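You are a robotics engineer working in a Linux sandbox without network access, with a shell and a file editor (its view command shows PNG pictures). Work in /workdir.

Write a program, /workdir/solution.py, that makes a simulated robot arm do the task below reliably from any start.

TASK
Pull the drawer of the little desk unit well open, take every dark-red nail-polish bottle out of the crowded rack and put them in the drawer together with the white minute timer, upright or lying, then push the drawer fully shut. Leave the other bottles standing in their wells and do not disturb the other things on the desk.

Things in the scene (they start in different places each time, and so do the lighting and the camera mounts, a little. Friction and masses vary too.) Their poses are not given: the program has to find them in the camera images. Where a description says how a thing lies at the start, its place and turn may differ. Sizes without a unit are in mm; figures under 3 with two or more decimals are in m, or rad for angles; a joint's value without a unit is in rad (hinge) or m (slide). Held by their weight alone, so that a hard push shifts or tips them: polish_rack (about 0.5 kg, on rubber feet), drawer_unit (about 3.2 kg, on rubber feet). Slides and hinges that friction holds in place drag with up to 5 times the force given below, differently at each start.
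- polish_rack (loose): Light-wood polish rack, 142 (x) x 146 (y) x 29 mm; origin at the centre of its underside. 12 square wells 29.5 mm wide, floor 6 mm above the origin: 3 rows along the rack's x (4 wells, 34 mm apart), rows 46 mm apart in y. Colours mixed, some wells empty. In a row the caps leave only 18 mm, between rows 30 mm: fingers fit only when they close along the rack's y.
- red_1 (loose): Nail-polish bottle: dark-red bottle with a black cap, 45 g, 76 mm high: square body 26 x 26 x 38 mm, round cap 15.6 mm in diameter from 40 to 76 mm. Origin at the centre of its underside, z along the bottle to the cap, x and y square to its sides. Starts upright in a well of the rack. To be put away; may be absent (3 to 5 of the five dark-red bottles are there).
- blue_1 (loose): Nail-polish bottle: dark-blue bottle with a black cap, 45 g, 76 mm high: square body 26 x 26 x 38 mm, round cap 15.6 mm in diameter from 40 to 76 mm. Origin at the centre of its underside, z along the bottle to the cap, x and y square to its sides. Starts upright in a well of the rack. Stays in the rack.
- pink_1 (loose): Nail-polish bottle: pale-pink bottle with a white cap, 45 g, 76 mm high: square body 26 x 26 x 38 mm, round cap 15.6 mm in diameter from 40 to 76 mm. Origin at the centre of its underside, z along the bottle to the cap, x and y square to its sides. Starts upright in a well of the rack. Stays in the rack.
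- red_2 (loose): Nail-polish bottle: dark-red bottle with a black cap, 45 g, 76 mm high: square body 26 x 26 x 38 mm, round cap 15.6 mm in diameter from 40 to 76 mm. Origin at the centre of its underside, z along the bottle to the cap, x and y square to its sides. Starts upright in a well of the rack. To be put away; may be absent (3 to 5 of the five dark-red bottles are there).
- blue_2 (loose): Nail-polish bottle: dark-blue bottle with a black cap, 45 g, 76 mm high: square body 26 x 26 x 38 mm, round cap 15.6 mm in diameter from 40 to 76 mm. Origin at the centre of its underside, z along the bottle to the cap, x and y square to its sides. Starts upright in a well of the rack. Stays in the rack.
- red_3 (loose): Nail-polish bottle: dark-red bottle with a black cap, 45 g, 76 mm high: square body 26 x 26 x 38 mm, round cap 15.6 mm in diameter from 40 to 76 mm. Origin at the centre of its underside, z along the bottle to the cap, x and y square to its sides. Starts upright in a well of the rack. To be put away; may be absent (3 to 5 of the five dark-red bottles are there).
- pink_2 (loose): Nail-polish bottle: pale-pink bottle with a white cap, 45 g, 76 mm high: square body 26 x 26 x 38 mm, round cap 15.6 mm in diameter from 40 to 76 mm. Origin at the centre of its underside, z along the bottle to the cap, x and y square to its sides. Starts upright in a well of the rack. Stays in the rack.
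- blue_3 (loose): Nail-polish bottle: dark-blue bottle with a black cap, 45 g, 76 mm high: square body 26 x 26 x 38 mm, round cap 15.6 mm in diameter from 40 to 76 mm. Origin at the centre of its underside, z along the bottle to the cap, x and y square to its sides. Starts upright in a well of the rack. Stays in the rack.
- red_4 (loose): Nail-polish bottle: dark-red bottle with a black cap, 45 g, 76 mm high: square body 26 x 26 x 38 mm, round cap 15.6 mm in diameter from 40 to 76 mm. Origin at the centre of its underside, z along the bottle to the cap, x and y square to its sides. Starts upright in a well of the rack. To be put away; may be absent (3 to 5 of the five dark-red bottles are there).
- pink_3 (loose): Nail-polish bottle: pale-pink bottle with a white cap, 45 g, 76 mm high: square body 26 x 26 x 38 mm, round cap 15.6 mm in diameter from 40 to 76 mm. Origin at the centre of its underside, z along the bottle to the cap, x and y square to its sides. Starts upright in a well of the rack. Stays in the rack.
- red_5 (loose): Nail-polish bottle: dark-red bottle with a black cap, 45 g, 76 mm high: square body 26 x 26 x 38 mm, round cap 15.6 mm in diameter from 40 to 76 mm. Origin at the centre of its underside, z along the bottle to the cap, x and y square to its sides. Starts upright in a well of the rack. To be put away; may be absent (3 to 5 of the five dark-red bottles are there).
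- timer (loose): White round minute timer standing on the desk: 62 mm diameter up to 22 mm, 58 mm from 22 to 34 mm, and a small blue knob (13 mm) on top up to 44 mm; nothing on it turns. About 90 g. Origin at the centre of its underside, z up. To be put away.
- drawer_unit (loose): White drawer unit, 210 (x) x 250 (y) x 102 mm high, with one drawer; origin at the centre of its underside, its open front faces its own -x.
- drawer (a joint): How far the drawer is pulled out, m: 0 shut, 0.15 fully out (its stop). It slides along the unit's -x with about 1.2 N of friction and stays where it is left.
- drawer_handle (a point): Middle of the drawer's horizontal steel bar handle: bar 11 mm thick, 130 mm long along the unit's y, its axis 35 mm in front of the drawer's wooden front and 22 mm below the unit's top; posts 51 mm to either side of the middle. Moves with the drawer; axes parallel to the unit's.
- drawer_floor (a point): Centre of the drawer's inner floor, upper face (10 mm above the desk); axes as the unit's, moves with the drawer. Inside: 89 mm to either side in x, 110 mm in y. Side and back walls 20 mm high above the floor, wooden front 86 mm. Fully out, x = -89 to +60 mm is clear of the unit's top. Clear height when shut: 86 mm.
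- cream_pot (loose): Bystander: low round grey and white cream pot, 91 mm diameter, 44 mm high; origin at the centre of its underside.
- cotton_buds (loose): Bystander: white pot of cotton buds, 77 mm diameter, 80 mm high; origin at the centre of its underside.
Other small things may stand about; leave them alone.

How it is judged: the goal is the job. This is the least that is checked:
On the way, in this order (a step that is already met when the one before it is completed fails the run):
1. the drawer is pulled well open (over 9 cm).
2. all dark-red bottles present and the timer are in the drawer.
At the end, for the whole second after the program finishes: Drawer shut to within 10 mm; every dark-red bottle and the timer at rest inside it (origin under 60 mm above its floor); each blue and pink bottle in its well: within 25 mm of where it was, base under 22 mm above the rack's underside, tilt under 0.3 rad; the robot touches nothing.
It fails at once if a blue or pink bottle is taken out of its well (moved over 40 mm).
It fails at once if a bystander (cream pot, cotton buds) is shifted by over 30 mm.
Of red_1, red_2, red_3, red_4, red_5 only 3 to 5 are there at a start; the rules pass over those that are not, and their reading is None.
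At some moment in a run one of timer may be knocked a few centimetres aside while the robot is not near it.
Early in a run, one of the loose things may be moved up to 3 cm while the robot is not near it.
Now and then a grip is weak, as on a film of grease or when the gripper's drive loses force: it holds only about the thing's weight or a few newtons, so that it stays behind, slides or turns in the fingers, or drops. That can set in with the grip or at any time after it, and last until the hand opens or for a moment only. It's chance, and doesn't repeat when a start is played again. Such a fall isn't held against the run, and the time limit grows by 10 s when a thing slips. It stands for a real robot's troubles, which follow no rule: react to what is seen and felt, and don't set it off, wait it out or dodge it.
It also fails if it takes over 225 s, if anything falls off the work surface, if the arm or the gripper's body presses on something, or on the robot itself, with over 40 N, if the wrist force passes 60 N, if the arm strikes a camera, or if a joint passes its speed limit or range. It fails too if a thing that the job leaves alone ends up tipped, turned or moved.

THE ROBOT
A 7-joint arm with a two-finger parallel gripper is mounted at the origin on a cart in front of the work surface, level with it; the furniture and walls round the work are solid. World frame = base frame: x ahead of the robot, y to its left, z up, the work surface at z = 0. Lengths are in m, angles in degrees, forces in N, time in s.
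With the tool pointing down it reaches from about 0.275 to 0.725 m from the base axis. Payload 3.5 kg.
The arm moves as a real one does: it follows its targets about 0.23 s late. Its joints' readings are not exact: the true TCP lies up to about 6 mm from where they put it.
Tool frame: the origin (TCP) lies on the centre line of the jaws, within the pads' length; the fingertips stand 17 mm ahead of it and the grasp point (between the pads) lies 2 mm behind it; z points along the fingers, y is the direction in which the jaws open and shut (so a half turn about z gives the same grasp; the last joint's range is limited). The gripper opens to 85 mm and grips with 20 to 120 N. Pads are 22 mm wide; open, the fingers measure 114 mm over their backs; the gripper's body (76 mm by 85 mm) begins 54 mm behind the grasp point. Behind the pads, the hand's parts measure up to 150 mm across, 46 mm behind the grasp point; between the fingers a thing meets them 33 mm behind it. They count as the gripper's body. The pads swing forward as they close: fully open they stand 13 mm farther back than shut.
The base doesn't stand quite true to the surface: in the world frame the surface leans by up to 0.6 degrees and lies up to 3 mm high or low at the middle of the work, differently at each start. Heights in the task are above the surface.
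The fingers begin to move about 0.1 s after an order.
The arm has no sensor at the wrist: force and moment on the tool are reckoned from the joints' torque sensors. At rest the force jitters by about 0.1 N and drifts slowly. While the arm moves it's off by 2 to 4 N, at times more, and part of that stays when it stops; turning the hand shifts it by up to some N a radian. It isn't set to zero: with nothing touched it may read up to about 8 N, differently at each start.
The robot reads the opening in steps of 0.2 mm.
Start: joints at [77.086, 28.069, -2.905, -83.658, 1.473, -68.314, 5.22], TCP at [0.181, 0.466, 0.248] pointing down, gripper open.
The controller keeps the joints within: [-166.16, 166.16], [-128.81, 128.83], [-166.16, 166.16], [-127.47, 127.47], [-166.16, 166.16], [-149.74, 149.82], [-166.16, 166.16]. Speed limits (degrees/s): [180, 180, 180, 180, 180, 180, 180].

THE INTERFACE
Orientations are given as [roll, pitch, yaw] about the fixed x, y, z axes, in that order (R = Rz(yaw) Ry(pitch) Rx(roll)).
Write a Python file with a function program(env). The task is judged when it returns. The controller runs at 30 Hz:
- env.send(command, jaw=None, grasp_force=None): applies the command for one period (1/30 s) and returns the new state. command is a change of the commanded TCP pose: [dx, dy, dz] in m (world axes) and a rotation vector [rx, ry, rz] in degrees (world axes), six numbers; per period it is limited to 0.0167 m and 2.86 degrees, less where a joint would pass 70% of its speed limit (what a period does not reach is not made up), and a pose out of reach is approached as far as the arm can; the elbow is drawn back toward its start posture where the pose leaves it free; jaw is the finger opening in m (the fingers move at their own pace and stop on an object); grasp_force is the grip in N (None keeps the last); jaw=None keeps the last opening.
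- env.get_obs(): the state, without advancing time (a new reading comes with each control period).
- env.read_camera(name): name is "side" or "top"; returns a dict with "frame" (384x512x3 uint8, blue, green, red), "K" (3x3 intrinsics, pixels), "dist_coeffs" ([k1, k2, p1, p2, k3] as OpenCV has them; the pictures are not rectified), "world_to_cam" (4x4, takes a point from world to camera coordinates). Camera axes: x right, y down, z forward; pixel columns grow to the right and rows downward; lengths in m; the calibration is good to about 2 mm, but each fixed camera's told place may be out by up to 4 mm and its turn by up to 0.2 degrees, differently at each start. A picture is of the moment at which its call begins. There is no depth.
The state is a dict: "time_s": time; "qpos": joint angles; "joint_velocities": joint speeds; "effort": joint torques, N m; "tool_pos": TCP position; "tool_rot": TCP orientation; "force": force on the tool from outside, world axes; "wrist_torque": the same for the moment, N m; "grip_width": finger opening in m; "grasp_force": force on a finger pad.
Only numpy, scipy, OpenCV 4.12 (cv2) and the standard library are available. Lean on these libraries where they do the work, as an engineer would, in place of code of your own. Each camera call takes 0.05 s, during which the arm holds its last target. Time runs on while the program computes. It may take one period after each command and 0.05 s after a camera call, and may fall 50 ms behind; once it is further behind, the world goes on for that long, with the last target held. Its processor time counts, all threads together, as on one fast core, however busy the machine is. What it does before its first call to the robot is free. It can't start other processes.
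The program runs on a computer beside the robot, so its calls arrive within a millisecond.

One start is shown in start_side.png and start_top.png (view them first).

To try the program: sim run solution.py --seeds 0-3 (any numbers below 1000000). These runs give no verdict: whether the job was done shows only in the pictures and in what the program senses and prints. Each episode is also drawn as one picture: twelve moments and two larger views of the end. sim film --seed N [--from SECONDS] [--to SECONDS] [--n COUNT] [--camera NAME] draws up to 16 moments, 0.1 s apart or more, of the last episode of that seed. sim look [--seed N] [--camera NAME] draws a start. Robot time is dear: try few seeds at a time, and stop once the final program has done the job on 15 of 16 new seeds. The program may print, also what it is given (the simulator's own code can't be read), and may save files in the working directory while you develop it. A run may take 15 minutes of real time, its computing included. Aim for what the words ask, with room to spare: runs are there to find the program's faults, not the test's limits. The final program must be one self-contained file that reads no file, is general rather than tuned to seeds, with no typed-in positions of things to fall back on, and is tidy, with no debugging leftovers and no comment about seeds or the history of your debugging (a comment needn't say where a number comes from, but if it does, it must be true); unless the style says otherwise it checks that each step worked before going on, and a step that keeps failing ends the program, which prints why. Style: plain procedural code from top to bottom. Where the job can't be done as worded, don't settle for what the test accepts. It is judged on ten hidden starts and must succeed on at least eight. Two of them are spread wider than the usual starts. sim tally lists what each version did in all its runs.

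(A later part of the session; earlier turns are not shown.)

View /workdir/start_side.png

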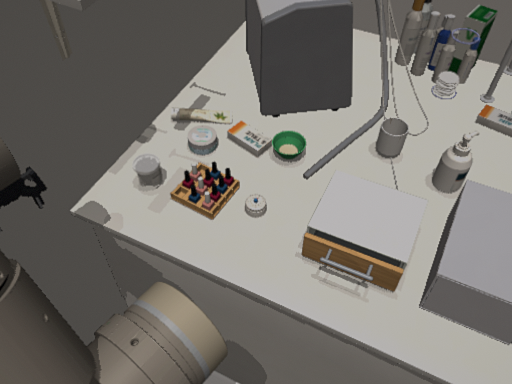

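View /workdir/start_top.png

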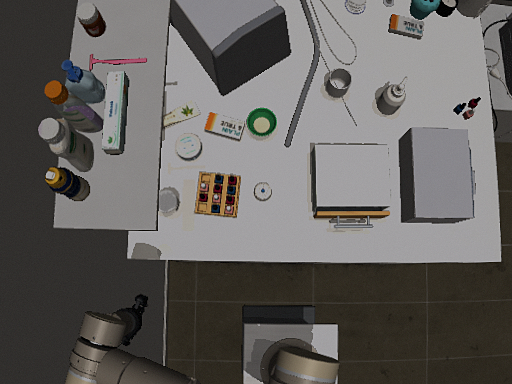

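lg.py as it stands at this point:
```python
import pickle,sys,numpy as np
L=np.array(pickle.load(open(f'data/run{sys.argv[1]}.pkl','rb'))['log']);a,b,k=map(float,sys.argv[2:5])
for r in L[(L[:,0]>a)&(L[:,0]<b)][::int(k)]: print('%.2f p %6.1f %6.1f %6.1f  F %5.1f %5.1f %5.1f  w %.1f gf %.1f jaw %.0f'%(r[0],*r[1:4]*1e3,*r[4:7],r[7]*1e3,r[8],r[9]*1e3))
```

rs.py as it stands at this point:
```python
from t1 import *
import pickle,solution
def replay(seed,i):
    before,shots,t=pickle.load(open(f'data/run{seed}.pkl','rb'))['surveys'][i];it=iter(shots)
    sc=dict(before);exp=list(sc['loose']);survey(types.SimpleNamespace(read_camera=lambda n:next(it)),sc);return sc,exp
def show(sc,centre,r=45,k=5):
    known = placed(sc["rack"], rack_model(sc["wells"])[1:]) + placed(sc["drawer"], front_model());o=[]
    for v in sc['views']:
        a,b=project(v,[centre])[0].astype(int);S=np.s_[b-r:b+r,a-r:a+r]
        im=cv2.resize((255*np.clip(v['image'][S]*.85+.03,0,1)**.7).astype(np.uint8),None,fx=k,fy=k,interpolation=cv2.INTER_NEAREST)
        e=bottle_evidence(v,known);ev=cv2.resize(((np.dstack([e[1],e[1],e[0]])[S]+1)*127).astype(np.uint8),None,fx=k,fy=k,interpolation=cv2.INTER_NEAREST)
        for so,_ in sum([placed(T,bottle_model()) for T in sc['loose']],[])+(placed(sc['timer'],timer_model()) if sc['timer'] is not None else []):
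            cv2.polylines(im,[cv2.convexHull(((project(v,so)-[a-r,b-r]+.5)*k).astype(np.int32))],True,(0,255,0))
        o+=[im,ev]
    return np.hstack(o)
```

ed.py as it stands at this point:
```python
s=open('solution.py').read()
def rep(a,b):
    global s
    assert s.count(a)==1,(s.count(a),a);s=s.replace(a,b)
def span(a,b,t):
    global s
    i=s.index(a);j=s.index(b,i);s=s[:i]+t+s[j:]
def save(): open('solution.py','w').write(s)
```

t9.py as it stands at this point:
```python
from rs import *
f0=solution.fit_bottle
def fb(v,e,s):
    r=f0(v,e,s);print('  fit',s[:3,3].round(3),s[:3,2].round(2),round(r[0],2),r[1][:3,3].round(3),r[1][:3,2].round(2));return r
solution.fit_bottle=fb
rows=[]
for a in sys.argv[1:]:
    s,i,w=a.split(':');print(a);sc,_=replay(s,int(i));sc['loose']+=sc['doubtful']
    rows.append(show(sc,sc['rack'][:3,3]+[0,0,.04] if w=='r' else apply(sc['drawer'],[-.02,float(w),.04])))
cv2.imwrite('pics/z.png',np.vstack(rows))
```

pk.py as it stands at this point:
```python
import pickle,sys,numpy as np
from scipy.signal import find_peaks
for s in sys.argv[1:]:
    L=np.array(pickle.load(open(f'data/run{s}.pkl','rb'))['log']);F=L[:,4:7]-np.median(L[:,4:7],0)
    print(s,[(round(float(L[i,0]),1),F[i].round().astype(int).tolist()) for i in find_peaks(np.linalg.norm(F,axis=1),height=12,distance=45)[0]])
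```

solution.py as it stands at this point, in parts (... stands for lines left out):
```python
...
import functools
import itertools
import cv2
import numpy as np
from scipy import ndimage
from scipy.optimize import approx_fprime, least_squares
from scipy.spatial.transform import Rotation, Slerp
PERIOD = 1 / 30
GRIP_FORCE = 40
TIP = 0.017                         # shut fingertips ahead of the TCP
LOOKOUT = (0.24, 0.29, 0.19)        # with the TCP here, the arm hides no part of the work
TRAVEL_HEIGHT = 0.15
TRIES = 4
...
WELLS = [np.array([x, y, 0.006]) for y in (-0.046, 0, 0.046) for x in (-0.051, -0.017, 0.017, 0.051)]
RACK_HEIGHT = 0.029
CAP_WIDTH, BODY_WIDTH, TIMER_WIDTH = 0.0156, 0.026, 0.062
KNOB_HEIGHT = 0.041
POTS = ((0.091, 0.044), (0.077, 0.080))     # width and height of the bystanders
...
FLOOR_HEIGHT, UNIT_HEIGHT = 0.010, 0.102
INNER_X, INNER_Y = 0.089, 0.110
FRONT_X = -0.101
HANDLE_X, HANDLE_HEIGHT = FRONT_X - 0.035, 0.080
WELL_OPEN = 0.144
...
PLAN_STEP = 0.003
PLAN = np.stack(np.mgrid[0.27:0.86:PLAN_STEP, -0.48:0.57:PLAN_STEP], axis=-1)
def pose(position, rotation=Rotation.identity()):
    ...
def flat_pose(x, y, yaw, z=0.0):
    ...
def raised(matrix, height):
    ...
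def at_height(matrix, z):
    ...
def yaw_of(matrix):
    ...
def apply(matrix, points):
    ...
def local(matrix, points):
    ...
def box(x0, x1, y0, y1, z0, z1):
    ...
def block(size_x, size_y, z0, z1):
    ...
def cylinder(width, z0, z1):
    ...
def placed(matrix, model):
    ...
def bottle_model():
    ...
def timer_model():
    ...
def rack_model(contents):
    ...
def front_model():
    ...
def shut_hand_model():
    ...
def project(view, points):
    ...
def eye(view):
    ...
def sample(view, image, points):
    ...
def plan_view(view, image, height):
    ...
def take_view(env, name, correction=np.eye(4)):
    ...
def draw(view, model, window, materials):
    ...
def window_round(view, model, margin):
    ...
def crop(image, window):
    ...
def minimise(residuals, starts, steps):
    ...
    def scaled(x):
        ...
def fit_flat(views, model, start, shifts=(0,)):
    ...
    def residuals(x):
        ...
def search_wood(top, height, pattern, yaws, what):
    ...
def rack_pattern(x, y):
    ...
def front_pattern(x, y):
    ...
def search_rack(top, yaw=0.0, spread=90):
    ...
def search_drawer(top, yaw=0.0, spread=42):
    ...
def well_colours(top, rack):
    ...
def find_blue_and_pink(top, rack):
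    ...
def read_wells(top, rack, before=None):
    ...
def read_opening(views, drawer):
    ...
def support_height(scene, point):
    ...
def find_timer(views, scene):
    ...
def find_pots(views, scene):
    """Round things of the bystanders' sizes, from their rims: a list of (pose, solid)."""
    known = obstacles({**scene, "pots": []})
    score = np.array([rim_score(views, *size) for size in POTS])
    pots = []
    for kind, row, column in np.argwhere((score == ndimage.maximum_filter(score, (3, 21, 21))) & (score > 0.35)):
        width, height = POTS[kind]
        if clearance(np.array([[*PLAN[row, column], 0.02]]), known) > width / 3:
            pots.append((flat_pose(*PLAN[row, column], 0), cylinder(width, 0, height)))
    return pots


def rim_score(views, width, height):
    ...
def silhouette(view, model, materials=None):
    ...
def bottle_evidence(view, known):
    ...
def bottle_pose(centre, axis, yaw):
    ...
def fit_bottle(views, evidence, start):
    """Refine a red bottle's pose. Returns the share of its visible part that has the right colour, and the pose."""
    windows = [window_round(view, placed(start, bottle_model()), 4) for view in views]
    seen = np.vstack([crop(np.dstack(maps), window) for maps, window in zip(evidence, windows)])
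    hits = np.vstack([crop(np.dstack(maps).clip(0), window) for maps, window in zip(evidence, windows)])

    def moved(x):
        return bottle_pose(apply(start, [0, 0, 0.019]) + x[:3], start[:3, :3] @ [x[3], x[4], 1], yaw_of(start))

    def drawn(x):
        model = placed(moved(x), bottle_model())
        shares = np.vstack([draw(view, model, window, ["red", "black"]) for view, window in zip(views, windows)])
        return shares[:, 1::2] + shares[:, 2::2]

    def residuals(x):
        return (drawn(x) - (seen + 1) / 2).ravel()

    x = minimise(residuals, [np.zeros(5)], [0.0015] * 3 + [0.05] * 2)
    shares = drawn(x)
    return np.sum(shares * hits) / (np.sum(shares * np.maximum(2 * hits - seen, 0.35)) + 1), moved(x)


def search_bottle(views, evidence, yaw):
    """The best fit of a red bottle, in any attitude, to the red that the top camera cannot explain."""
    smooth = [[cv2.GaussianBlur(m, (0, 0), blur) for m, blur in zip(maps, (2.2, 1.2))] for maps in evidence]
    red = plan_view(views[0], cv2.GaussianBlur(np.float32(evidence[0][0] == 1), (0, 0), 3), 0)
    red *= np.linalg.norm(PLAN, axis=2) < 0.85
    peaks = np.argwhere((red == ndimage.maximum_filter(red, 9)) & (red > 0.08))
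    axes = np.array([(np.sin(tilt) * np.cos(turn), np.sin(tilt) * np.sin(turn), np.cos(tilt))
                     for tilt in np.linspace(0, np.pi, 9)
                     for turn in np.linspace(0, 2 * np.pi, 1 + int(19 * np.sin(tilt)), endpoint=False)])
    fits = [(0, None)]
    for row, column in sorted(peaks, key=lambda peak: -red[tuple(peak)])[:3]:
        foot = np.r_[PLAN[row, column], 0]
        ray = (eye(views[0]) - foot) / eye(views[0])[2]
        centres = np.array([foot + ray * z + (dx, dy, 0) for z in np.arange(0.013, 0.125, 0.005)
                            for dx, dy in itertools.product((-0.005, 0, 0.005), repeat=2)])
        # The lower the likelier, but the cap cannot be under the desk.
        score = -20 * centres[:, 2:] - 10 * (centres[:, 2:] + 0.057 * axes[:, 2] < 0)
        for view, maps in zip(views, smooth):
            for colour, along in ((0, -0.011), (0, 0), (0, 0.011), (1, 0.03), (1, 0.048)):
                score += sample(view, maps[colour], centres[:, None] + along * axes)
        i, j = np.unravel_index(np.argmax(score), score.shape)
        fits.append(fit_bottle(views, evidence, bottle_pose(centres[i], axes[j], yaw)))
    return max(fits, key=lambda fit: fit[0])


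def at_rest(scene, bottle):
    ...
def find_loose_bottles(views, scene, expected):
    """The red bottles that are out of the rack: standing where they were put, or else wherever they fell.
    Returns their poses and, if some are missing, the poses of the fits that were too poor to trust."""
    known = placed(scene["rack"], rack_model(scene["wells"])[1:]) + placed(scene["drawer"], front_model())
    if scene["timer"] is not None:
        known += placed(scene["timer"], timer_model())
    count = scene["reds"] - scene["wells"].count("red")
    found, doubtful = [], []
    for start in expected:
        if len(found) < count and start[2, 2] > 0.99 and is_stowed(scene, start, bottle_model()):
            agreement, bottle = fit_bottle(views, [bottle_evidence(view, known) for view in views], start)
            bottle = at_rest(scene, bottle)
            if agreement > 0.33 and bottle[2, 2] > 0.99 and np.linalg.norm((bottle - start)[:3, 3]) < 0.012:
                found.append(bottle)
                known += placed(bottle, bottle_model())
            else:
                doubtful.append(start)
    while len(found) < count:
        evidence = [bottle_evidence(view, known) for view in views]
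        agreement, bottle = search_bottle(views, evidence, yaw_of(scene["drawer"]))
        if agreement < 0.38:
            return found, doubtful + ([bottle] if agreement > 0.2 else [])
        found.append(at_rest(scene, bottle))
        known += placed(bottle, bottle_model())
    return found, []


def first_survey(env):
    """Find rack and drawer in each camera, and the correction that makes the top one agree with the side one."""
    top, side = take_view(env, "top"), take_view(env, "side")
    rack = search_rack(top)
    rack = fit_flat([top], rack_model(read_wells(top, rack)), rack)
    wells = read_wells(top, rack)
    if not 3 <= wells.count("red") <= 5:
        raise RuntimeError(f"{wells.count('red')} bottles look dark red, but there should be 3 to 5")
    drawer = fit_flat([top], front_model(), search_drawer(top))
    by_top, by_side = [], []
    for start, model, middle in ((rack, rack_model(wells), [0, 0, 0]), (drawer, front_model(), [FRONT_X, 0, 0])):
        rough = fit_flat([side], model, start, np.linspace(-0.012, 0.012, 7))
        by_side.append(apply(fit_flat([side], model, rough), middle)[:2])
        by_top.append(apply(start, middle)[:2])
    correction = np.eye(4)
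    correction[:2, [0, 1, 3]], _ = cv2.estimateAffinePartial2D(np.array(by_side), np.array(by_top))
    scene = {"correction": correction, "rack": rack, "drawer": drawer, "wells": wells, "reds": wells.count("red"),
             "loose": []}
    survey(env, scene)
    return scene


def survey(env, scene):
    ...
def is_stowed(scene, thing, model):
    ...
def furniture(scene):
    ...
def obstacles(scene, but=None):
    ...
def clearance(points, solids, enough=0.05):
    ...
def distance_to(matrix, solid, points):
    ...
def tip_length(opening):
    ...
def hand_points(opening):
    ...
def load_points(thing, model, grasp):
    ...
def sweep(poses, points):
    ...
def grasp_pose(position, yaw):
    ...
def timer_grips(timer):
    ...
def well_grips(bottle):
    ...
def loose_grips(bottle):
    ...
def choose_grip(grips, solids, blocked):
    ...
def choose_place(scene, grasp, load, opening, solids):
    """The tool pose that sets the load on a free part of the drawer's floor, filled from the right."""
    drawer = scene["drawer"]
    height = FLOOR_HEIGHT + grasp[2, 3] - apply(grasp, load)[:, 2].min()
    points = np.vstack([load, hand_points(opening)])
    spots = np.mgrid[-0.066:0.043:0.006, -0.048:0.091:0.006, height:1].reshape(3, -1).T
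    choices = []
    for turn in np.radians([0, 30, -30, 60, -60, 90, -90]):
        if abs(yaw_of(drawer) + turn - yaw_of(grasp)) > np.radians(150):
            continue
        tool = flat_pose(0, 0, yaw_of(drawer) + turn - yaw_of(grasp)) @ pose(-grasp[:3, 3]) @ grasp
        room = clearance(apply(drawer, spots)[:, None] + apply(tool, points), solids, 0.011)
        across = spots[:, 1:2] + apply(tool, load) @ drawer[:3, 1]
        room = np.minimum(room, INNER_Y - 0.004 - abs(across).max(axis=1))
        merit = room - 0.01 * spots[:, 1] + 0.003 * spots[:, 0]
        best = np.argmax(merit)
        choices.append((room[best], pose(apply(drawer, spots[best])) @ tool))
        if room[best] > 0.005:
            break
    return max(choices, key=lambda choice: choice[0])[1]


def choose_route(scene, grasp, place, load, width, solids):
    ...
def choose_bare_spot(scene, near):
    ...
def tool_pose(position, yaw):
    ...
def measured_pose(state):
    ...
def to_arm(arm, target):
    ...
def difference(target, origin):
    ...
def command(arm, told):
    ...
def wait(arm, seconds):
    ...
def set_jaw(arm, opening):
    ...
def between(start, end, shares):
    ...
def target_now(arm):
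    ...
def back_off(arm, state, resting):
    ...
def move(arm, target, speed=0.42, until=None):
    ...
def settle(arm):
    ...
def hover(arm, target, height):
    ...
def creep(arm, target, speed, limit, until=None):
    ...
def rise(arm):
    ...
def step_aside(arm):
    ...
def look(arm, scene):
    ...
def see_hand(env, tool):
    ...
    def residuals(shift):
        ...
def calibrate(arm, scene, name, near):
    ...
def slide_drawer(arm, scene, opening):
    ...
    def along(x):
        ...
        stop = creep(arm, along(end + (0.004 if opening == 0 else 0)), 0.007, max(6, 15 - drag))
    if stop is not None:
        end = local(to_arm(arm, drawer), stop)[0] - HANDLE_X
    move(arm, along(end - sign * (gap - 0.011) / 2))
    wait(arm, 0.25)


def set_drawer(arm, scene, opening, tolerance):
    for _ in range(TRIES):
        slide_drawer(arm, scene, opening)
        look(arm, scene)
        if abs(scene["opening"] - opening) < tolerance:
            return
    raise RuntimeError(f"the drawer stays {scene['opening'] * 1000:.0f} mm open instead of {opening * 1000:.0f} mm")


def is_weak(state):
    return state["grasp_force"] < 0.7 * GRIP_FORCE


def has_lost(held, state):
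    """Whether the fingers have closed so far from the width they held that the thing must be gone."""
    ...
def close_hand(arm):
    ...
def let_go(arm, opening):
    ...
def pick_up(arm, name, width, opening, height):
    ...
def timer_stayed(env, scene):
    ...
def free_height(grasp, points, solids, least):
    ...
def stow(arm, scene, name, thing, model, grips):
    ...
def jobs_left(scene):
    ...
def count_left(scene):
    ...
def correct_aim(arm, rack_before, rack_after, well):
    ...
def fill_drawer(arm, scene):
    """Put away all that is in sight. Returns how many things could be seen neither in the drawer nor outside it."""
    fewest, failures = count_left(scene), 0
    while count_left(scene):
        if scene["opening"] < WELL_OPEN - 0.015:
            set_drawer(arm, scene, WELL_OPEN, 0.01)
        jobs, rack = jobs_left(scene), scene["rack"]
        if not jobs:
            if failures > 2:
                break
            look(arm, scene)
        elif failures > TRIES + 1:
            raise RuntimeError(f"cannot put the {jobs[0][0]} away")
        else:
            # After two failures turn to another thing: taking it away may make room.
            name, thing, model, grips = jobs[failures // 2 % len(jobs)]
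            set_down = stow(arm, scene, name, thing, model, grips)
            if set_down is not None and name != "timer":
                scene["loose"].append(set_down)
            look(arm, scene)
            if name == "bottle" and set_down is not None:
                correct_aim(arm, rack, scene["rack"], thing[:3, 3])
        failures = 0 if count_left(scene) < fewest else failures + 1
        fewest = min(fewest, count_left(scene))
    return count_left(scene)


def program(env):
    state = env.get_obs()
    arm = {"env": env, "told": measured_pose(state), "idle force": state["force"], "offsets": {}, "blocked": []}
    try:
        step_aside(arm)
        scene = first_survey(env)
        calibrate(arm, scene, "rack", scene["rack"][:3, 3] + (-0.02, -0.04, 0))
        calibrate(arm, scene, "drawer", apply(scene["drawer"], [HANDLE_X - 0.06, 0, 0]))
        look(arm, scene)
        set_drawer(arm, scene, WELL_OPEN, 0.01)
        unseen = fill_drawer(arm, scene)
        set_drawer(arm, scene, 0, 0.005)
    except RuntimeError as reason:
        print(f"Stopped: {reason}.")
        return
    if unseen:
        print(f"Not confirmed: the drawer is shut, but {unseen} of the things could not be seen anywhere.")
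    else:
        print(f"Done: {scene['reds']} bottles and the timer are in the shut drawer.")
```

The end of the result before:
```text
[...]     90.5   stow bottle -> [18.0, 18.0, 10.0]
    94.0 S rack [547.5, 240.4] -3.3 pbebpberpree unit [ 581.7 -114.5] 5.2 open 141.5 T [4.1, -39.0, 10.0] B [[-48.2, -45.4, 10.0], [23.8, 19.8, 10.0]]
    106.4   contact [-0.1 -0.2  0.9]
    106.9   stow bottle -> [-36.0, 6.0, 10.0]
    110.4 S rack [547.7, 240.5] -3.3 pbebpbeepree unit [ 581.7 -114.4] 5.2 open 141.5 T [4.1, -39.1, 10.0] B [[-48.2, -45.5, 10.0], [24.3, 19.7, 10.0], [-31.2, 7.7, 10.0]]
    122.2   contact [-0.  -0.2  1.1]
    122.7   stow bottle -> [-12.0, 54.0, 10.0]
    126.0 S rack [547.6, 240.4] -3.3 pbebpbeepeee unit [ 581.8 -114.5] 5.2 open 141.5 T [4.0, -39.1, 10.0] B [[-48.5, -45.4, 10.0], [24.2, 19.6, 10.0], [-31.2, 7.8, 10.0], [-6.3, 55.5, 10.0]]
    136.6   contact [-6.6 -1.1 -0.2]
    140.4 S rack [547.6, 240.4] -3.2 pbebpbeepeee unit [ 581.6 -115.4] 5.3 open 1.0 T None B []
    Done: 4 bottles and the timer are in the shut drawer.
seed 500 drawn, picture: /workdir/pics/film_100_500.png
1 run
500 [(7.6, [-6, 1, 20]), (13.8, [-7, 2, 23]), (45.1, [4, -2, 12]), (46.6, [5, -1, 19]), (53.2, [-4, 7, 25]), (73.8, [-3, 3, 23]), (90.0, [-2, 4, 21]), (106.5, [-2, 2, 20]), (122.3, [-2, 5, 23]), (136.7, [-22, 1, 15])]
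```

```bash
cd /workdir; python3 - <<'E'
import cv2,numpy as np
f=cv2.imread('pics/film_95_500.png');r=[]
for k in (5,6,7,8,9,11):
    y,x=225*(k//4),300*(k%4);r.append(cv2.resize(f[y+95:y+205,x+140:x+250],(600,600),interpolation=cv2.INTER_CUBIC))
r+=[cv2.resize(c,(600,600),interpolation=cv2.INTER_CUBIC) for c in (f[835:955,310:430],f[870:1040,915:1085],cv2.imread('pics/film_100_500.png')[870:1040,915:1085])]
cv2.imwrite('pics/z.png',(255*(np.vstack([np.hstack(r[i:i+3]) for i in (0,3,6)])/255)**.7).astype(np.uint8))
E
python3 lg.py 500 130.6 137.2 4;  python3 lg.py 500 44.5 47.5 4
```

View /workdir/pics/z.png

```text
130.63 p  316.1 -136.1   96.4  F   5.3  -5.2  -2.9  w 26.1 gf 0.0 jaw 26
130.77 p  315.9 -136.5   93.1  F   4.0  -5.1  -2.1  w 26.1 gf 0.0 jaw 26
130.90 p  315.7 -136.8   89.8  F   3.8  -4.5  -1.9  w 26.1 gf 0.0 jaw 26
131.03 p  315.5 -137.1   86.6  F   4.2  -5.4  -2.6  w 26.1 gf 0.0 jaw 26
131.17 p  315.5 -136.8   85.0  F   4.1  -5.9  -3.0  w 26.1 gf 0.0 jaw 26
131.30 p  315.3 -136.4   84.3  F   3.5  -6.0  -2.9  w 26.1 gf 0.0 jaw 26
131.43 p  318.1 -135.9   83.9  F   2.2  -5.6  -2.8  w 26.1 gf 0.0 jaw 26
131.57 p  322.4 -135.8   84.1  F  -1.4  -6.8  -2.7  w 26.1 gf 1.8 jaw 26
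131.70 p  327.7 -135.4   84.1  F  -0.4  -5.9  -2.0  w 26.1 gf 1.3 jaw 26
131.83 p  333.2 -134.9   84.2  F  -0.4  -6.5  -2.2  w 26.1 gf 1.3 jaw 26
131.97 p  338.3 -134.5   84.2  F  -0.2  -6.0  -2.5  w 26.1 gf 1.3 jaw 26
132.10 p  343.6 -134.1   84.3  F   0.1  -5.0  -3.1  w 26.1 gf 1.4 jaw 26
132.23 p  349.3 -133.6   84.3  F   0.6  -5.9  -2.5  w 26.1 gf 1.3 jaw 26
132.37 p  354.7 -133.1   84.3  F   0.1  -5.7  -3.7  w 26.1 gf 1.3 jaw 26
132.50 p  360.1 -132.6   84.3  F  -0.1  -6.2  -3.2  w 26.1 gf 1.3 jaw 26
132.63 p  365.4 -132.2   84.3  F  -0.3  -6.8  -1.2  w 26.1 gf 1.3 jaw 26
132.77 p  370.8 -131.7   84.3  F  -0.1  -6.4  -0.1  w 26.1 gf 1.3 jaw 26
132.90 p  376.1 -131.2   84.3  F  -1.1  -7.4  -0.6  w 26.1 gf 1.4 jaw 26
133.03 p  381.4 -130.7   84.3  F  -0.3  -7.5  -1.7  w 26.1 gf 1.4 jaw 26
133.17 p  386.7 -130.2   84.3  F   0.1  -8.1  -1.8  w 26.1 gf 1.3 jaw 26
133.30 p  392.0 -129.7   84.3  F   0.1  -7.3  -1.6  w 26.1 gf 1.4 jaw 26
133.43 p  397.3 -129.2   84.3  F  -0.2  -7.7  -1.4  w 26.1 gf 1.3 jaw 26
133.57 p  402.6 -128.7   84.2  F  -0.3  -7.4  -1.2  w 26.1 gf 1.4 jaw 26
133.70 p  407.9 -128.2   84.2  F  -0.7  -8.7  -2.0  w 26.1 gf 1.4 jaw 26
133.83 p  413.2 -127.7   84.2  F   0.8  -7.6  -1.0  w 26.1 gf 1.4 jaw 26
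133.97 p  418.5 -127.2   84.2  F   0.3  -8.1  -1.0  w 26.1 gf 1.3 jaw 26
134.10 p  423.8 -126.7   84.2  F  -0.1  -6.8  -2.6  w 26.1 gf 1.3 jaw 26
134.23 p  429.2 -126.2   84.2  F  -0.4  -8.3  -3.6  w 26.1 gf 1.3 jaw 26
134.37 p  434.5 -125.5   84.2  F   1.1  -8.1  -3.2  w 26.1 gf 1.3 jaw 26
134.50 p  439.9 -124.8   84.2  F   0.4  -7.6  -2.3  w 26.1 gf 1.3 jaw 26
134.63 p  445.2 -124.3   84.2  F   1.1  -7.1  -2.6  w 26.1 gf 1.3 jaw 26
134.77 p  450.4 -123.9   84.2  F   0.2  -6.7  -1.5  w 26.1 gf 1.3 jaw 26
134.90 p  454.6 -123.6   84.2  F   1.1  -5.6  -1.6  w 26.1 gf 1.2 jaw 26
135.03 p  455.5 -123.5   84.2  F   0.8  -5.4  -1.3  w 26.1 gf 1.2 jaw 26
135.17 p  456.0 -123.5   84.2  F   0.5  -5.3  -1.7  w 26.1 gf 1.3 jaw 26
135.30 p  457.0 -123.4   84.2  F   0.7  -4.9  -2.3  w 26.1 gf 1.2 jaw 26
135.43 p  457.9 -123.4   84.2  F   0.9  -4.5  -1.8  w 26.1 gf 1.2 jaw 26
135.57 p  458.9 -123.3   84.3  F   0.8  -4.3  -1.8  w 26.1 gf 1.2 jaw 26
135.70 p  459.8 -123.3   84.3  F   1.2  -4.1  -2.3  w 26.1 gf 1.2 jaw 26
135.83 p  460.7 -123.2   84.3  F   1.0  -3.9  -2.2  w 26.1 gf 1.2 jaw 26
135.97 p  461.3 -123.2   84.2  F   0.1  -2.9  -1.5  w 26.1 gf 1.9 jaw 26
136.10 p  461.4 -123.2   84.2  F  -2.5  -2.6   0.6  w 26.1 gf 3.3 jaw 26
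136.23 p  461.5 -123.2   84.1  F  -4.9  -2.3   2.6  w 26.1 gf 4.5 jaw 26
136.37 p  461.5 -123.2   84.0  F  -7.3  -1.9   5.4  w 26.1 gf 5.9 jaw 26
136.50 p  461.6 -123.2   84.0  F -10.6  -1.6   7.9  w 26.1 gf 7.3 jaw 26
136.63 p  461.6 -123.2   84.0  F -13.6  -1.1  11.0  w 26.1 gf 8.8 jaw 26
136.77 p  461.5 -123.3   83.6  F  -5.3  -3.6   5.6  w 26.1 gf 4.8 jaw 26
136.90 p  460.0 -123.3   83.5  F   4.6  -5.4  -3.7  w 26.1 gf 0.0 jaw 26
137.03 p  456.2 -123.9   84.0  F   4.0  -5.9  -4.0  w 26.1 gf 0.0 jaw 26
137.17 p  455.1 -123.8   84.3  F   4.3  -5.1  -3.5  w 26.1 gf 0.0 jaw 26
44.52 p  644.1   85.9   26.1  F  13.9  -5.0  -2.5  w 85.0 gf 0.0 jaw 85
44.65 p  643.8   85.9   23.7  F  14.6  -4.6  -3.5  w 85.0 gf 0.0 jaw 85
44.78 p  644.1   85.8   23.2  F  14.0  -4.3  -3.1  w 85.0 gf 0.0 jaw 0
44.92 p  643.9   85.8   22.7  F  13.7  -4.0  -3.1  w 72.7 gf 0.0 jaw 0
45.05 p  644.5   85.9   23.2  F  13.8  -4.6  -2.4  w 60.3 gf 43.3 jaw 0
45.18 p  644.3   85.9   22.4  F  14.8  -3.9   0.8  w 60.3 gf 45.1 jaw 0
45.32 p  643.2   85.8   21.4  F  14.7  -4.4  -4.3  w 61.8 gf 4.6 jaw 0
45.45 p  643.8   85.8   22.7  F  13.8  -4.7  -3.9  w 61.8 gf 3.4 jaw 0
45.58 p  644.4   85.9   23.8  F  13.9  -5.4  -3.9  w 61.8 gf 3.1 jaw 0
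45.72 p  644.3   86.0   23.7  F  14.3  -5.1  -3.3  w 61.8 gf 3.2 jaw 0
45.85 p  644.1   85.9   23.6  F  14.2  -5.7  -3.1  w 65.2 gf 0.0 jaw 85
45.98 p  644.0   85.9   23.5  F  14.2  -5.6  -3.3  w 83.2 gf 0.0 jaw 85
46.12 p  644.0   85.9   23.6  F  14.4  -5.6  -3.5  w 85.0 gf 0.0 jaw 85
46.25 p  643.9   85.9   23.6  F  14.3  -5.6  -3.3  w 85.0 gf 0.0 jaw 85
46.38 p  643.9   85.8   23.6  F  14.4  -5.7  -3.7  w 81.5 gf 0.0 jaw 0
46.52 p  643.8   85.8   23.6  F  14.5  -5.5  -3.1  w 63.4 gf 0.0 jaw 0
46.65 p  644.2   85.9   24.1  F  14.1  -5.1  -1.8  w 60.1 gf 43.7 jaw 0
46.78 p  644.2   85.9   24.1  F  13.8  -4.8   2.2  w 60.1 gf 44.0 jaw 0
46.92 p  644.2   85.9   24.1  F  14.8  -5.3  -0.9  w 60.1 gf 43.8 jaw 0
47.05 p  643.6   85.9   24.2  F  13.9  -5.5  -5.0  w 60.1 gf 43.3 jaw 0
47.18 p  643.0   85.9   28.4  F  13.2  -5.8  -5.3  w 60.1 gf 43.3 jaw 0
47.32 p  642.8   85.6   34.7  F  13.9  -3.5  -5.7  w 60.1 gf 43.3 jaw 0
47.45 p  643.2   85.8   41.4  F  12.9  -3.1  -5.2  w 60.1 gf 43.3 jaw 0
```

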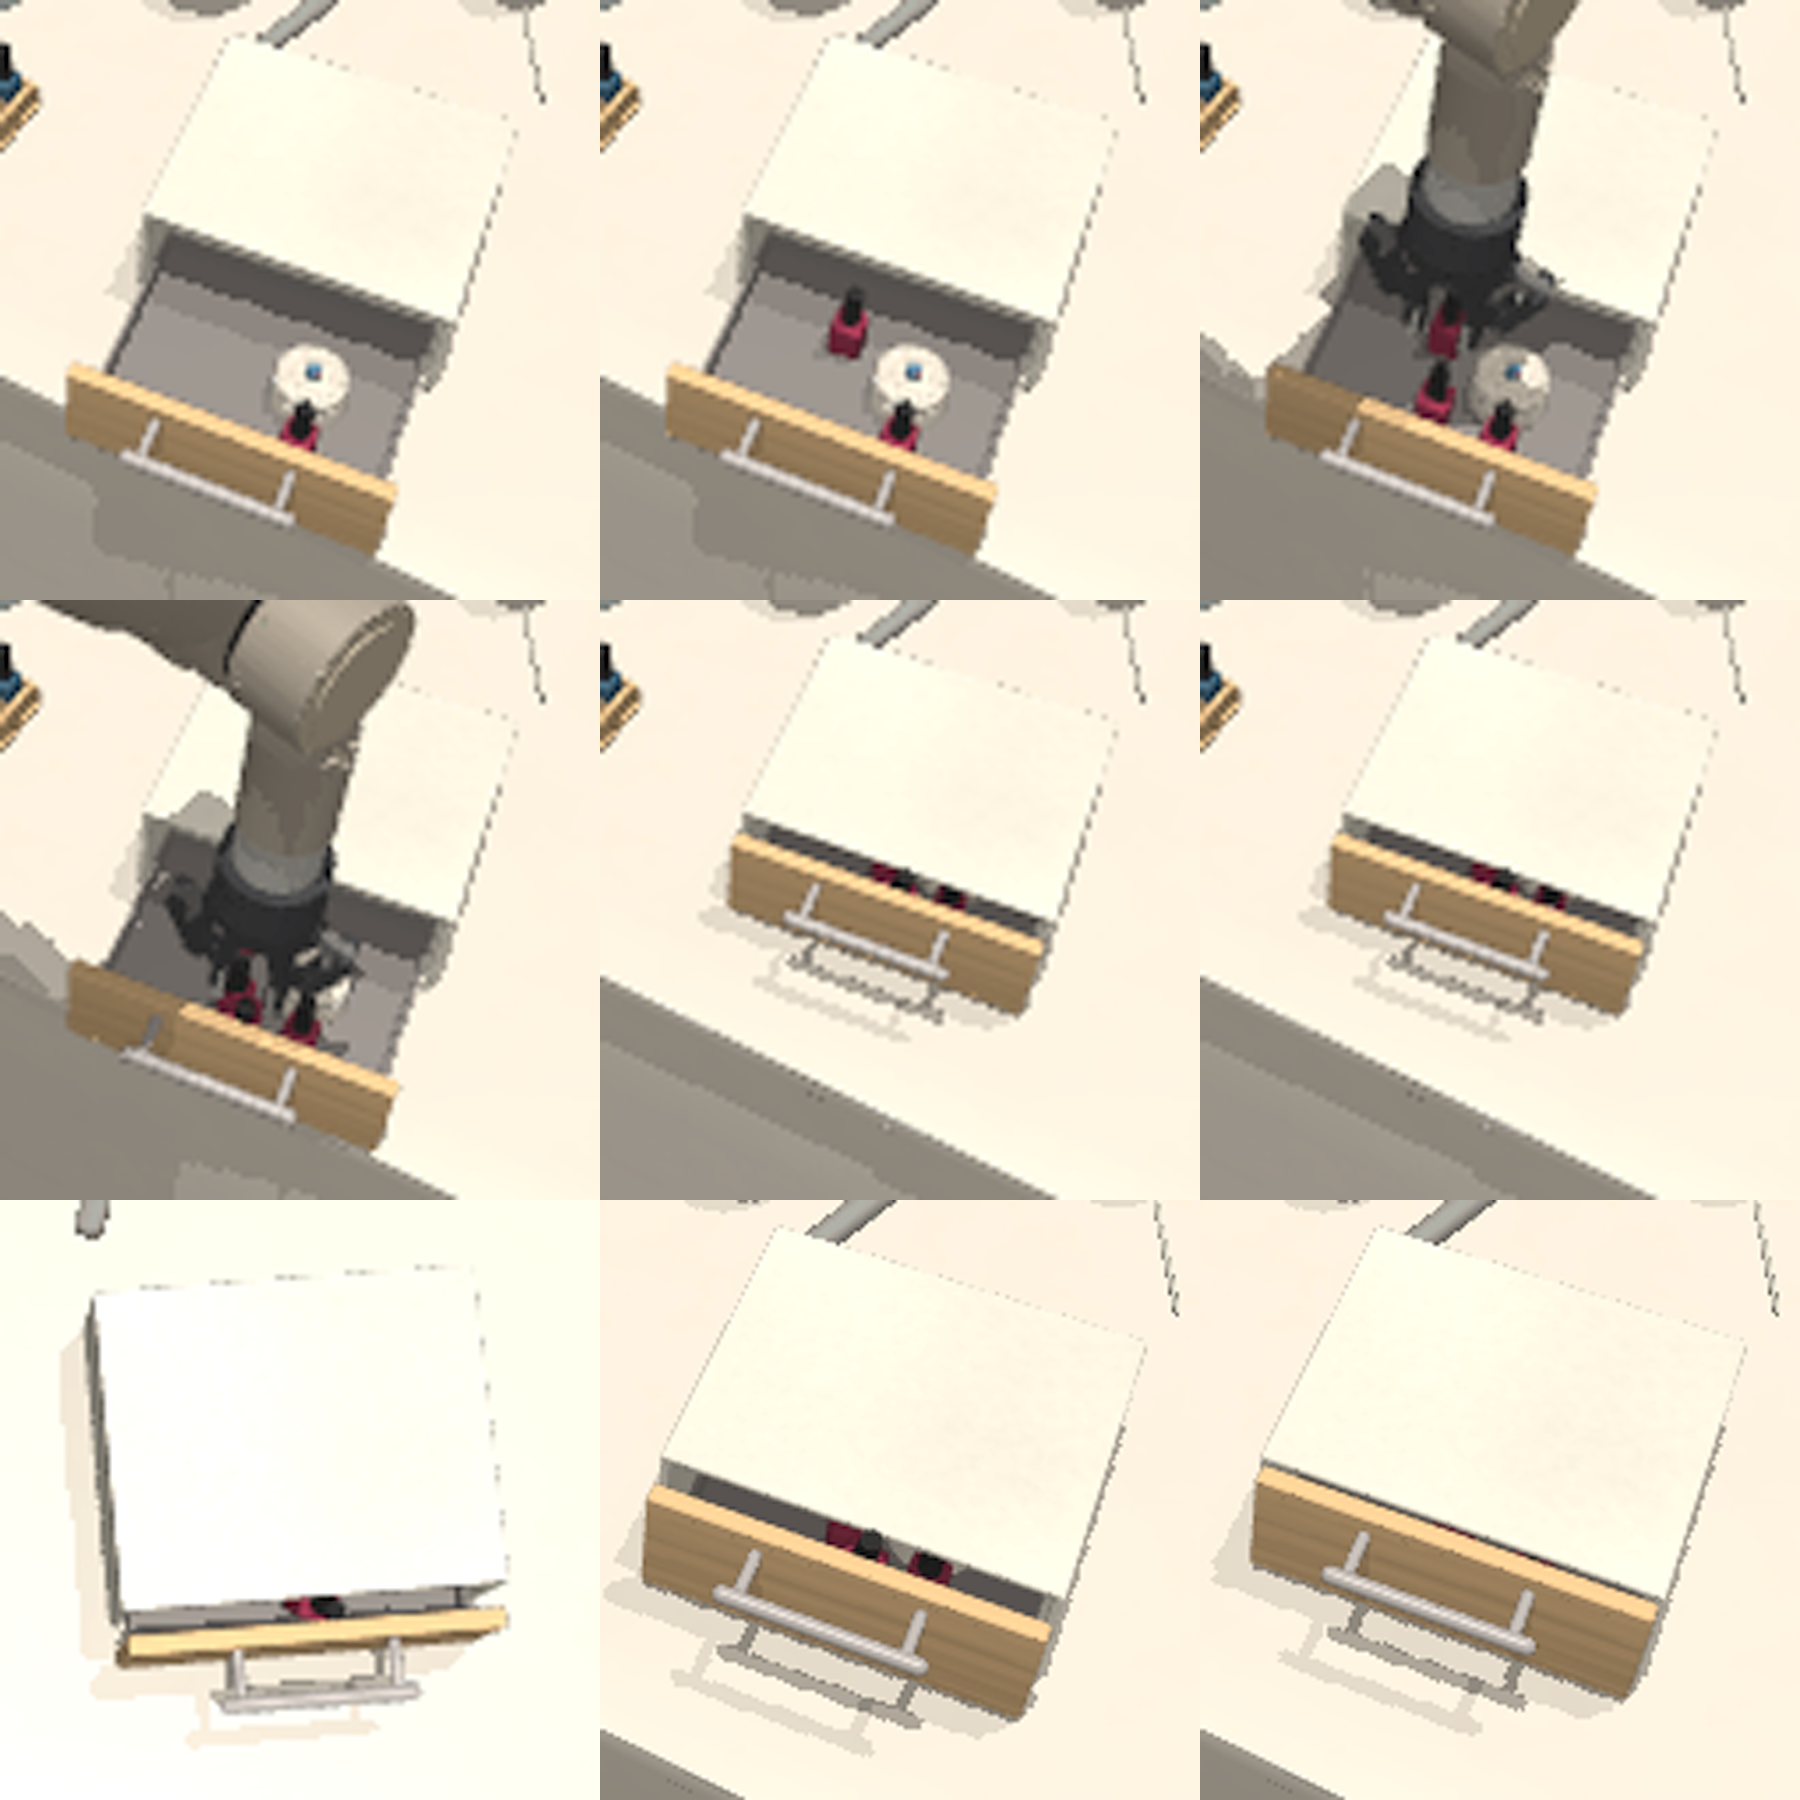

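```bash
cd /workdir; export OPENBLAS_NUM_THREADS=1; cat > t11.py <<'E'
from rs import *
sc0,_=replay(500,4);rng=np.random.default_rng(0)
for i in range(4,9):
    sc,_=replay(500,i);print('pots in drawer',[local(sc['drawer'],T[:3,3]).round(3) for T,_ in sc['pots'] if abs(local(sc['drawer'],T[:3,3])[1])<.2])
for trial in range(8):
    sc=dict(sc0,loose=[],timer=None,opening=rng.uniform(.138,.148));D=sc['drawer'];out=[];bias=rng.uniform(-.002,.006)
    for k in range(6):
        m,z,w=(timer_model(),.022,.062) if k==0 else (bottle_model(),.064,.0156)
        th=flat_pose(rng.uniform(.6,.73) if k==0 else .5,.1,0);g=grasp_pose(th[:3,3]+[0,0,z],0);ld=load_points(th,m,g);so=obstacles(sc)
        p=choose_place(sc,g,ld,w+.014,so);T=p@np.linalg.inv(g)@th
        out.append((*(local(D,T[:3,3])[:2]*1e3).round().astype(int).tolist(),'c',int(1e3*clearance(apply(p,ld),so)),int(1e3*clearance(apply(p,hand_points(w+.014)),so))))
        T=pose([bias+rng.normal()*.001,rng.normal()*.001,0])@T
        if k: sc['loose'].append(T)
        else: sc['timer']=T
    print(out)
E
python3 t11.py; python3 - <<'E'
from ed import *
rep('''        room = clearance(apply(drawer, spots)[:, None] + apply(tool, points), solids, 0.011)
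''','''        # The load needs more room than the hand, as it may sit askew in the fingers.
        room = np.minimum(clearance(apply(drawer, spots)[:, None] + apply(tool, load), solids, 0.02),
                          clearance(apply(drawer, spots)[:, None] + apply(tool, hand), solids, 0.01) * 2)
''')
rep("    points = np.vstack([load, hand_points(opening)])\n","    hand = hand_points(opening)\n")
rep("INNER_Y - 0.004 - abs(across).max(axis=1))","3 * (INNER_Y - 0.004 - abs(across).max(axis=1)))")
rep("if room[best] > 0.005:","if room[best] > 0.012:")
rep('''        if clearance(np.array([[*PLAN[row, column], 0.02]]), known) > width / 3:''','''        middle = np.r_[PLAN[row, column], 0.02]
        if support_height(scene, middle) == 0 and clearance(middle[None], known) > width / 3:''')
rep('''def program(env):''','''def shut_drawer(arm, scene):
    """Push the drawer shut. If it jams, open it again and move the bottle whose cap was nearest the unit's edge."""
    for _ in range(TRIES - 1):
        slide_drawer(arm, scene, 0)
        look(arm, scene)
        gap = scene["opening"]
        if gap < 0.005:
            return
        print(f"The drawer stopped {gap * 1000:.0f} mm short.")
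        if gap > 0.008:
            open_drawer(arm, scene)
            if scene["loose"] and not jobs_left(scene):
                caps = local(scene["drawer"], [apply(bottle, [0, 0, 0.076]) for bottle in scene["loose"]])
                bottle = scene["loose"][np.argmin(abs(caps[:, 0] + INNER_X - gap))]
                stow(arm, scene, "jammed bottle", bottle, bottle_model(), loose_grips(bottle))
                look(arm, scene)
            fill_drawer(arm, scene)
    raise RuntimeError("the drawer does not shut")


def program(env):''')
span("def set_drawer","def is_weak",'''def open_drawer(arm, scene):
    for _ in range(TRIES):
        slide_drawer(arm, scene, WELL_OPEN)
        look(arm, scene)
        if scene["opening"] > WELL_OPEN - 0.01:
            return
    raise RuntimeError(f"the drawer opens only {scene['opening'] * 1000:.0f} mm")


''')
rep("            set_drawer(arm, scene, WELL_OPEN, 0.01)","            open_drawer(arm, scene)")
rep("set_drawer(arm, scene, WELL_OPEN, 0.01)","open_drawer(arm, scene)")
rep("set_drawer(arm, scene, 0, 0.005)","shut_drawer(arm, scene)")
rep("    for _ in range(TRIES - 1):\n        slide","    for tries_left in (2, 1, 0):\n        slide")
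rep("if gap > 0.008:","if gap > 0.008 and tries_left:")
save()
E
echo; python3 t11.py
```

```text
pots in drawer [array([0.407, 0.2  , 0.   ])]
pots in drawer [array([0.407, 0.199, 0.   ])]
pots in drawer [array([0.407, 0.199, 0.   ])]
pots in drawer [array([0.407, 0.199, 0.   ])]
pots in drawer [array([0.407, 0.199, 0.   ])]
[(0, -42, 'c', 24, 15), (-60, -48, 'c', 15, 11), (24, 12, 'c', 11, 13), (-36, 6, 'c', 11, 13), (-6, 48, 'c', 11, 12), (-48, 54, 'c', 15, 11)]
[(-6, -42, 'c', 25, 15), (-60, -48, 'c', 15, 11), (18, 18, 'c', 15, 14), (-42, 6, 'c', 13, 12), (-12, 54, 'c', 12, 12), (-48, 54, 'c', 14, 11)]
[(0, -42, 'c', 24, 15), (-54, -48, 'c', 12, 17), (24, 12, 'c', 10, 13), (-42, 0, 'c', 11, 11), (-12, 36, 'c', 11, 11), (-48, 48, 'c', 12, 12)]
[(6, -42, 'c', 20, 11), (-48, -48, 'c', 12, 20), (24, 18, 'c', 14, 14), (-42, 0, 'c', 15, 12), (-18, 42, 'c', 15, 11), (24, 72, 'c', 16, 12)]
[(0, -42, 'c', 22, 13), (-60, -48, 'c', 15, 11), (24, 12, 'c', 11, 11), (-42, 6, 'c', 13, 12), (-12, 42, 'c', 11, 13), (24, 78, 'c', 13, 11)]
[(6, -42, 'c', 21, 12), (-48, -48, 'c', 16, 23), (-36, 0, 'c', 13, 12), (24, 18, 'c', 14, 14), (-12, 48, 'c', 14, 12), (-60, 36, 'c', 11, 11)]
[(0, -42, 'c', 18, 15), (-54, -48, 'c', 14, 17), (-42, 0, 'c', 13, 11), (18, 18, 'c', 16, 13), (-18, 48, 'c', 14, 12), (-54, 48, 'c', 15, 12)]
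[(6, -42, 'c', 21, 14), (-54, -48, 'c', 12, 17), (24, 18, 'c', 16, 14), (-42, 0, 'c', 11, 11), (-18, 42, 'c', 14, 11), (24, 72, 'c', 16, 12)]

pots in drawer [array([0.407, 0.2  , 0.   ])]
pots in drawer [array([0.407, 0.199, 0.   ])]
pots in drawer [array([0.407, 0.199, 0.   ])]
pots in drawer [array([0.407, 0.199, 0.   ])]
pots in drawer [array([0.407, 0.199, 0.   ])]
[(0, -42, 'c', 24, 15), (18, 24, 'c', 22, 16), (-54, 6, 'c', 21, 17), (-30, 54, 'c', 22, 12), (18, 72, 'c', 20, 9), (-60, -48, 'c', 15, 11)]
[(-6, -42, 'c', 25, 15), (12, 24, 'c', 21, 15), (-54, 6, 'c', 21, 17), (-30, 54, 'c', 21, 11), (-60, -48, 'c', 15, 11), (18, 72, 'c', 16, 10)]
[(0, -42, 'c', 24, 15), (-54, 0, 'c', 20, 17), (18, 24, 'c', 22, 15), (-30, 48, 'c', 22, 12), (18, 72, 'c', 19, 10), (-60, -48, 'c', 15, 10)]
[(6, -42, 'c', 20, 11), (-54, -12, 'c', 20, 17), (24, 24, 'c', 20, 15), (-24, 36, 'c', 21, 15), (24, 72, 'c', 20, 10), (-60, 78, 'c', 15, 11)]
[(0, -42, 'c', 22, 13), (18, 24, 'c', 21, 16), (-54, 6, 'c', 21, 17), (-30, 54, 'c', 21, 11), (18, 78, 'c', 18, 12), (-60, -48, 'c', 15, 11)]
[(6, -42, 'c', 21, 12), (-54, -48, 'c', 21, 17), (-48, 0, 'c', 23, 12), (24, 24, 'c', 20, 15), (-18, 48, 'c', 20, 13), (-54, 78, 'c', 16, 17)]
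[(-6, -42, 'c', 24, 15), (12, 24, 'c', 22, 15), (-54, 6, 'c', 21, 17), (-30, 54, 'c', 22, 12), (18, 72, 'c', 18, 11), (-60, -48, 'c', 14, 11)]
[(6, -42, 'c', 21, 14), (-54, 0, 'c', 20, 17), (24, 24, 'c', 21, 16), (-24, 48, 'c', 20, 16), (24, 72, 'c', 21, 10), (-60, -48, 'c', 15, 11)]
```

```bash
cd /workdir; export OPENBLAS_NUM_THREADS=1; python3 - <<'E'
from rs import *
sc,_=replay(500,7);v=sc['views'][1]
px=lambda p:(np.array(p)*110/600+[140,95])*512/300
off=project(v,[apply(sc['timer'],[0,0,.042])])[0]-px((313,371))
for n,p,zs in [('b2 cap',(253,295),[.086]),('b1 cap',(305,406),[.086]),('b3 cap',(240,368),[.086]),('round',(248,408),[.086,.1,.12]),('fingers',(248,395),[.06,.09,.11,.13])]:
    print(n,[(local(sc['drawer'],u.onz(v,px(p)+off,z))*1e3).round() for z in zs])
E
python3 t9.py 500:7:0 500:8:0
```

```text
b2 cap [array([26., 19., 86.])]
b1 cap [array([-47., -44.,  86.])]
b3 cap [array([-36.,   7.,  86.])]
round [array([-64.,  -8.,  86.]), array([-72.,  -9., 100.]), array([-84., -11., 120.])]
fingers [array([-39.,  -2.,  60.]), array([-57.,  -5.,  90.]), array([-69.,  -7., 110.]), array([-81.,  -8., 130.])]
500:7:0
  fit [ 0.397 -0.177  0.01 ] [0. 0. 1.] 0.6 [ 0.397 -0.178  0.015] [-0.01  0.06  1.  ]
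  fit [ 0.463 -0.105  0.01 ] [0. 0. 1.] 0.68 [ 0.464 -0.106  0.014] [-0.06  0.02  1.  ]
  fit [ 0.404 -0.125  0.01 ] [-0.  0.  1.] 0.69 [ 0.409 -0.123  0.012] [-0.    0.04  1.  ]
500:8:0
  fit [ 0.397 -0.177  0.01 ] [0. 0. 1.] 0.6 [ 0.397 -0.178  0.016] [-0.    0.06  1.  ]
  fit [ 0.463 -0.105  0.01 ] [0. 0. 1.] 0.69 [ 0.464 -0.106  0.014] [-0.06  0.03  1.  ]
  fit [ 0.409 -0.122  0.01 ] [0. 0. 1.] 0.7 [ 0.409 -0.123  0.015] [-0.01  0.04  1.  ]
  fit [ 0.424 -0.075  0.01 ] [0. 0. 1.] 0.69 [ 0.431 -0.073  0.012] [-0.05  0.01  1.  ]
```

```bash
cd /workdir; export OPENBLAS_NUM_THREADS=1; python3 - <<'E'
from ed import *
rep('''    hits = np.vstack([crop(np.dstack(maps).clip(0), window) for maps, window in zip(evidence, windows)])
''','''    hits = np.vstack([crop(np.dstack(maps) == 1, window) for maps, window in zip(evidence, windows)])
''')
span("    red = plan_view(views[0], cv2.Gauss","    axes = np.array","")
rep("def search_bottle(",'''def unexplained_red(top, maps, height, least):
    """Points at the given height where the top camera sees red that is not accounted for, strongest first."""
    red = plan_view(top, cv2.GaussianBlur(np.float32(maps[0] == 1), (0, 0), 3), height)
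    red *= np.linalg.norm(PLAN, axis=2) < 0.85
    peaks = (red == ndimage.maximum_filter(red, 9)) & (red > max(least, 0.4 * red.max()))
    return [np.r_[point, height] for point in PLAN[peaks][np.argsort(-red[peaks])]]


def search_bottle(''')
span("    for row, column in sorted(peaks","        ray = (eye","    for foot in unexplained_red(views[0], evidence[0], 0, 0.08)[:3]:\n")
span("    found, doubtful = [], []","def first_survey",'''    found = []
    for start in expected:
        if len(found) < count and start[2, 2] > 0.99 and is_stowed(scene, start, bottle_model()):
            agreement, bottle = fit_bottle(views, [bottle_evidence(view, known) for view in views], start)
            bottle = at_rest(scene, bottle)
            if agreement > 0.33 and bottle[2, 2] > 0.99 and np.linalg.norm((bottle - start)[:3, 3]) < 0.015:
                found.append(bottle)
                known += placed(bottle, bottle_model())
    while len(found) < count:
        evidence = [bottle_evidence(view, known) for view in views]
        agreement, bottle = search_bottle(views, evidence, yaw_of(scene["drawer"]))
        if agreement < 0.33:
            break
        found.append(at_rest(scene, bottle))
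        known += placed(bottle, bottle_model())
    leftover = unexplained_red(views[0], bottle_evidence(views[0], known), 0.04, 0.2)
    return found, [at_height(pose(point), FLOOR_HEIGHT) for point in leftover]


''')
rep("Returns their poses and, if some are missing, the poses of the fits that were too poor to trust.","Returns their poses, and upright stand-ins for any red that they leave unexplained.")
save()
E
cat > t12.py <<'E'
from rs import *
for s in sys.argv[1:]:
    n=len(pickle.load(open(f'data/run{s}.pkl','rb'))['surveys']);o=[]
    for i in range(4,n-1):
        sc,_=replay(s,i);f2,d2=find_loose_bottles(sc['views'],sc,[])
        c=lambda T:apply(T,[0,0,.019])[:2]
        dev=max([min([np.linalg.norm(c(a)-c(b)) for b in f2]+[.99]) for a in sc['loose']]+[0])
        o.append('%d/%d d%d|%d d%d e%.0f'%(len(sc['loose']),sc['reds']-sc['wells'].count('red'),len(sc['doubtful']),len(f2),len(d2),dev*1e3))
    print(s,o)
E
python3 t12.py 500 101 25 & python3 t12.py 104 40 45 & python3 t12.py 105 109 50 & python3 t12.py 108 110 111 20; wait
```

```text
500 ['0/0 d0|0 d0 e0', '1/1 d0|1 d0 e1', '2/2 d0|2 d0 e0', '3/3 d0|3 d0 e1', '4/4 d0|4 d0 e1']
101 ['1/1 d0|1 d0 e1', '2/2 d0|2 d0 e1', '3/3 d0|3 d0 e1', '4/4 d0|4 d0 e2', '5/5 d0|5 d0 e4']
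25 ['1/1 d0|1 d0 e5', '2/2 d0|2 d0 e6', '3/3 d0|3 d1 e12']
108 ['0/0 d0|0 d0 e0', '1/1 d0|1 d0 e0', '2/2 d0|2 d0 e0', '2/2 d0|2 d0 e0', '3/3 d0|3 d0 e1']
110 ['0/0 d0|0 d0 e0', '1/1 d0|1 d0 e1', '2/2 d0|2 d0 e1', '3/3 d0|3 d0 e1', '4/4 d0|4 d0 e1']
111 ['1/1 d0|1 d0 e0', '1/1 d0|1 d0 e0', '2/2 d0|2 d0 e1', '3/3 d0|3 d0 e1', '4/4 d0|4 d0 e1']
20 ['1/1 d0|1 d0 e1', '2/2 d0|2 d0 e3', '3/3 d0|3 d0 e1', '4/4 d0|4 d0 e3']
104 ['1/1 d0|1 d0 e0', '1/1 d0|1 d0 e0', '2/2 d0|2 d0 e0', '2/2 d0|2 d0 e0', '3/3 d0|3 d0 e1', '3/3 d0|3 d0 e1', '3/3 d0|3 d0 e1', '3/3 d0|3 d0 e1', '3/3 d0|3 d0 e1', '3/3 d0|3 d0 e1', '3/3 d0|3 d0 e1']
40 ['1/1 d0|1 d0 e1', '2/2 d0|2 d0 e1', '3/3 d0|3 d0 e1', '4/4 d0|4 d0 e4']
45 ['0/0 d0|0 d0 e0', '1/1 d0|1 d0 e1', '2/2 d0|2 d0 e1', '3/3 d0|3 d0 e1', '4/4 d0|4 d0 e1']
105 ['0/0 d0|0 d0 e0', '1/1 d0|1 d0 e0', '2/2 d0|2 d0 e0', '2/2 d0|2 d0 e0', '2/2 d0|2 d0 e0', '2/2 d0|2 d0 e0', '3/3 d0|3 d0 e1', '4/4 d0|4 d0 e1']
109 ['1/1 d0|1 d0 e1', '2/2 d0|2 d0 e1', '3/3 d0|3 d0 e1', '3/3 d0|3 d0 e0', '4/4 d0|4 d0 e1', '4/4 d0|4 d0 e1', '5/5 d0|5 d0 e1']
50 ['1/1 d0|1 d0 e1', '2/2 d0|2 d0 e1', '3/3 d0|3 d0 e1', '4/4 d0|4 d0 e0']
```

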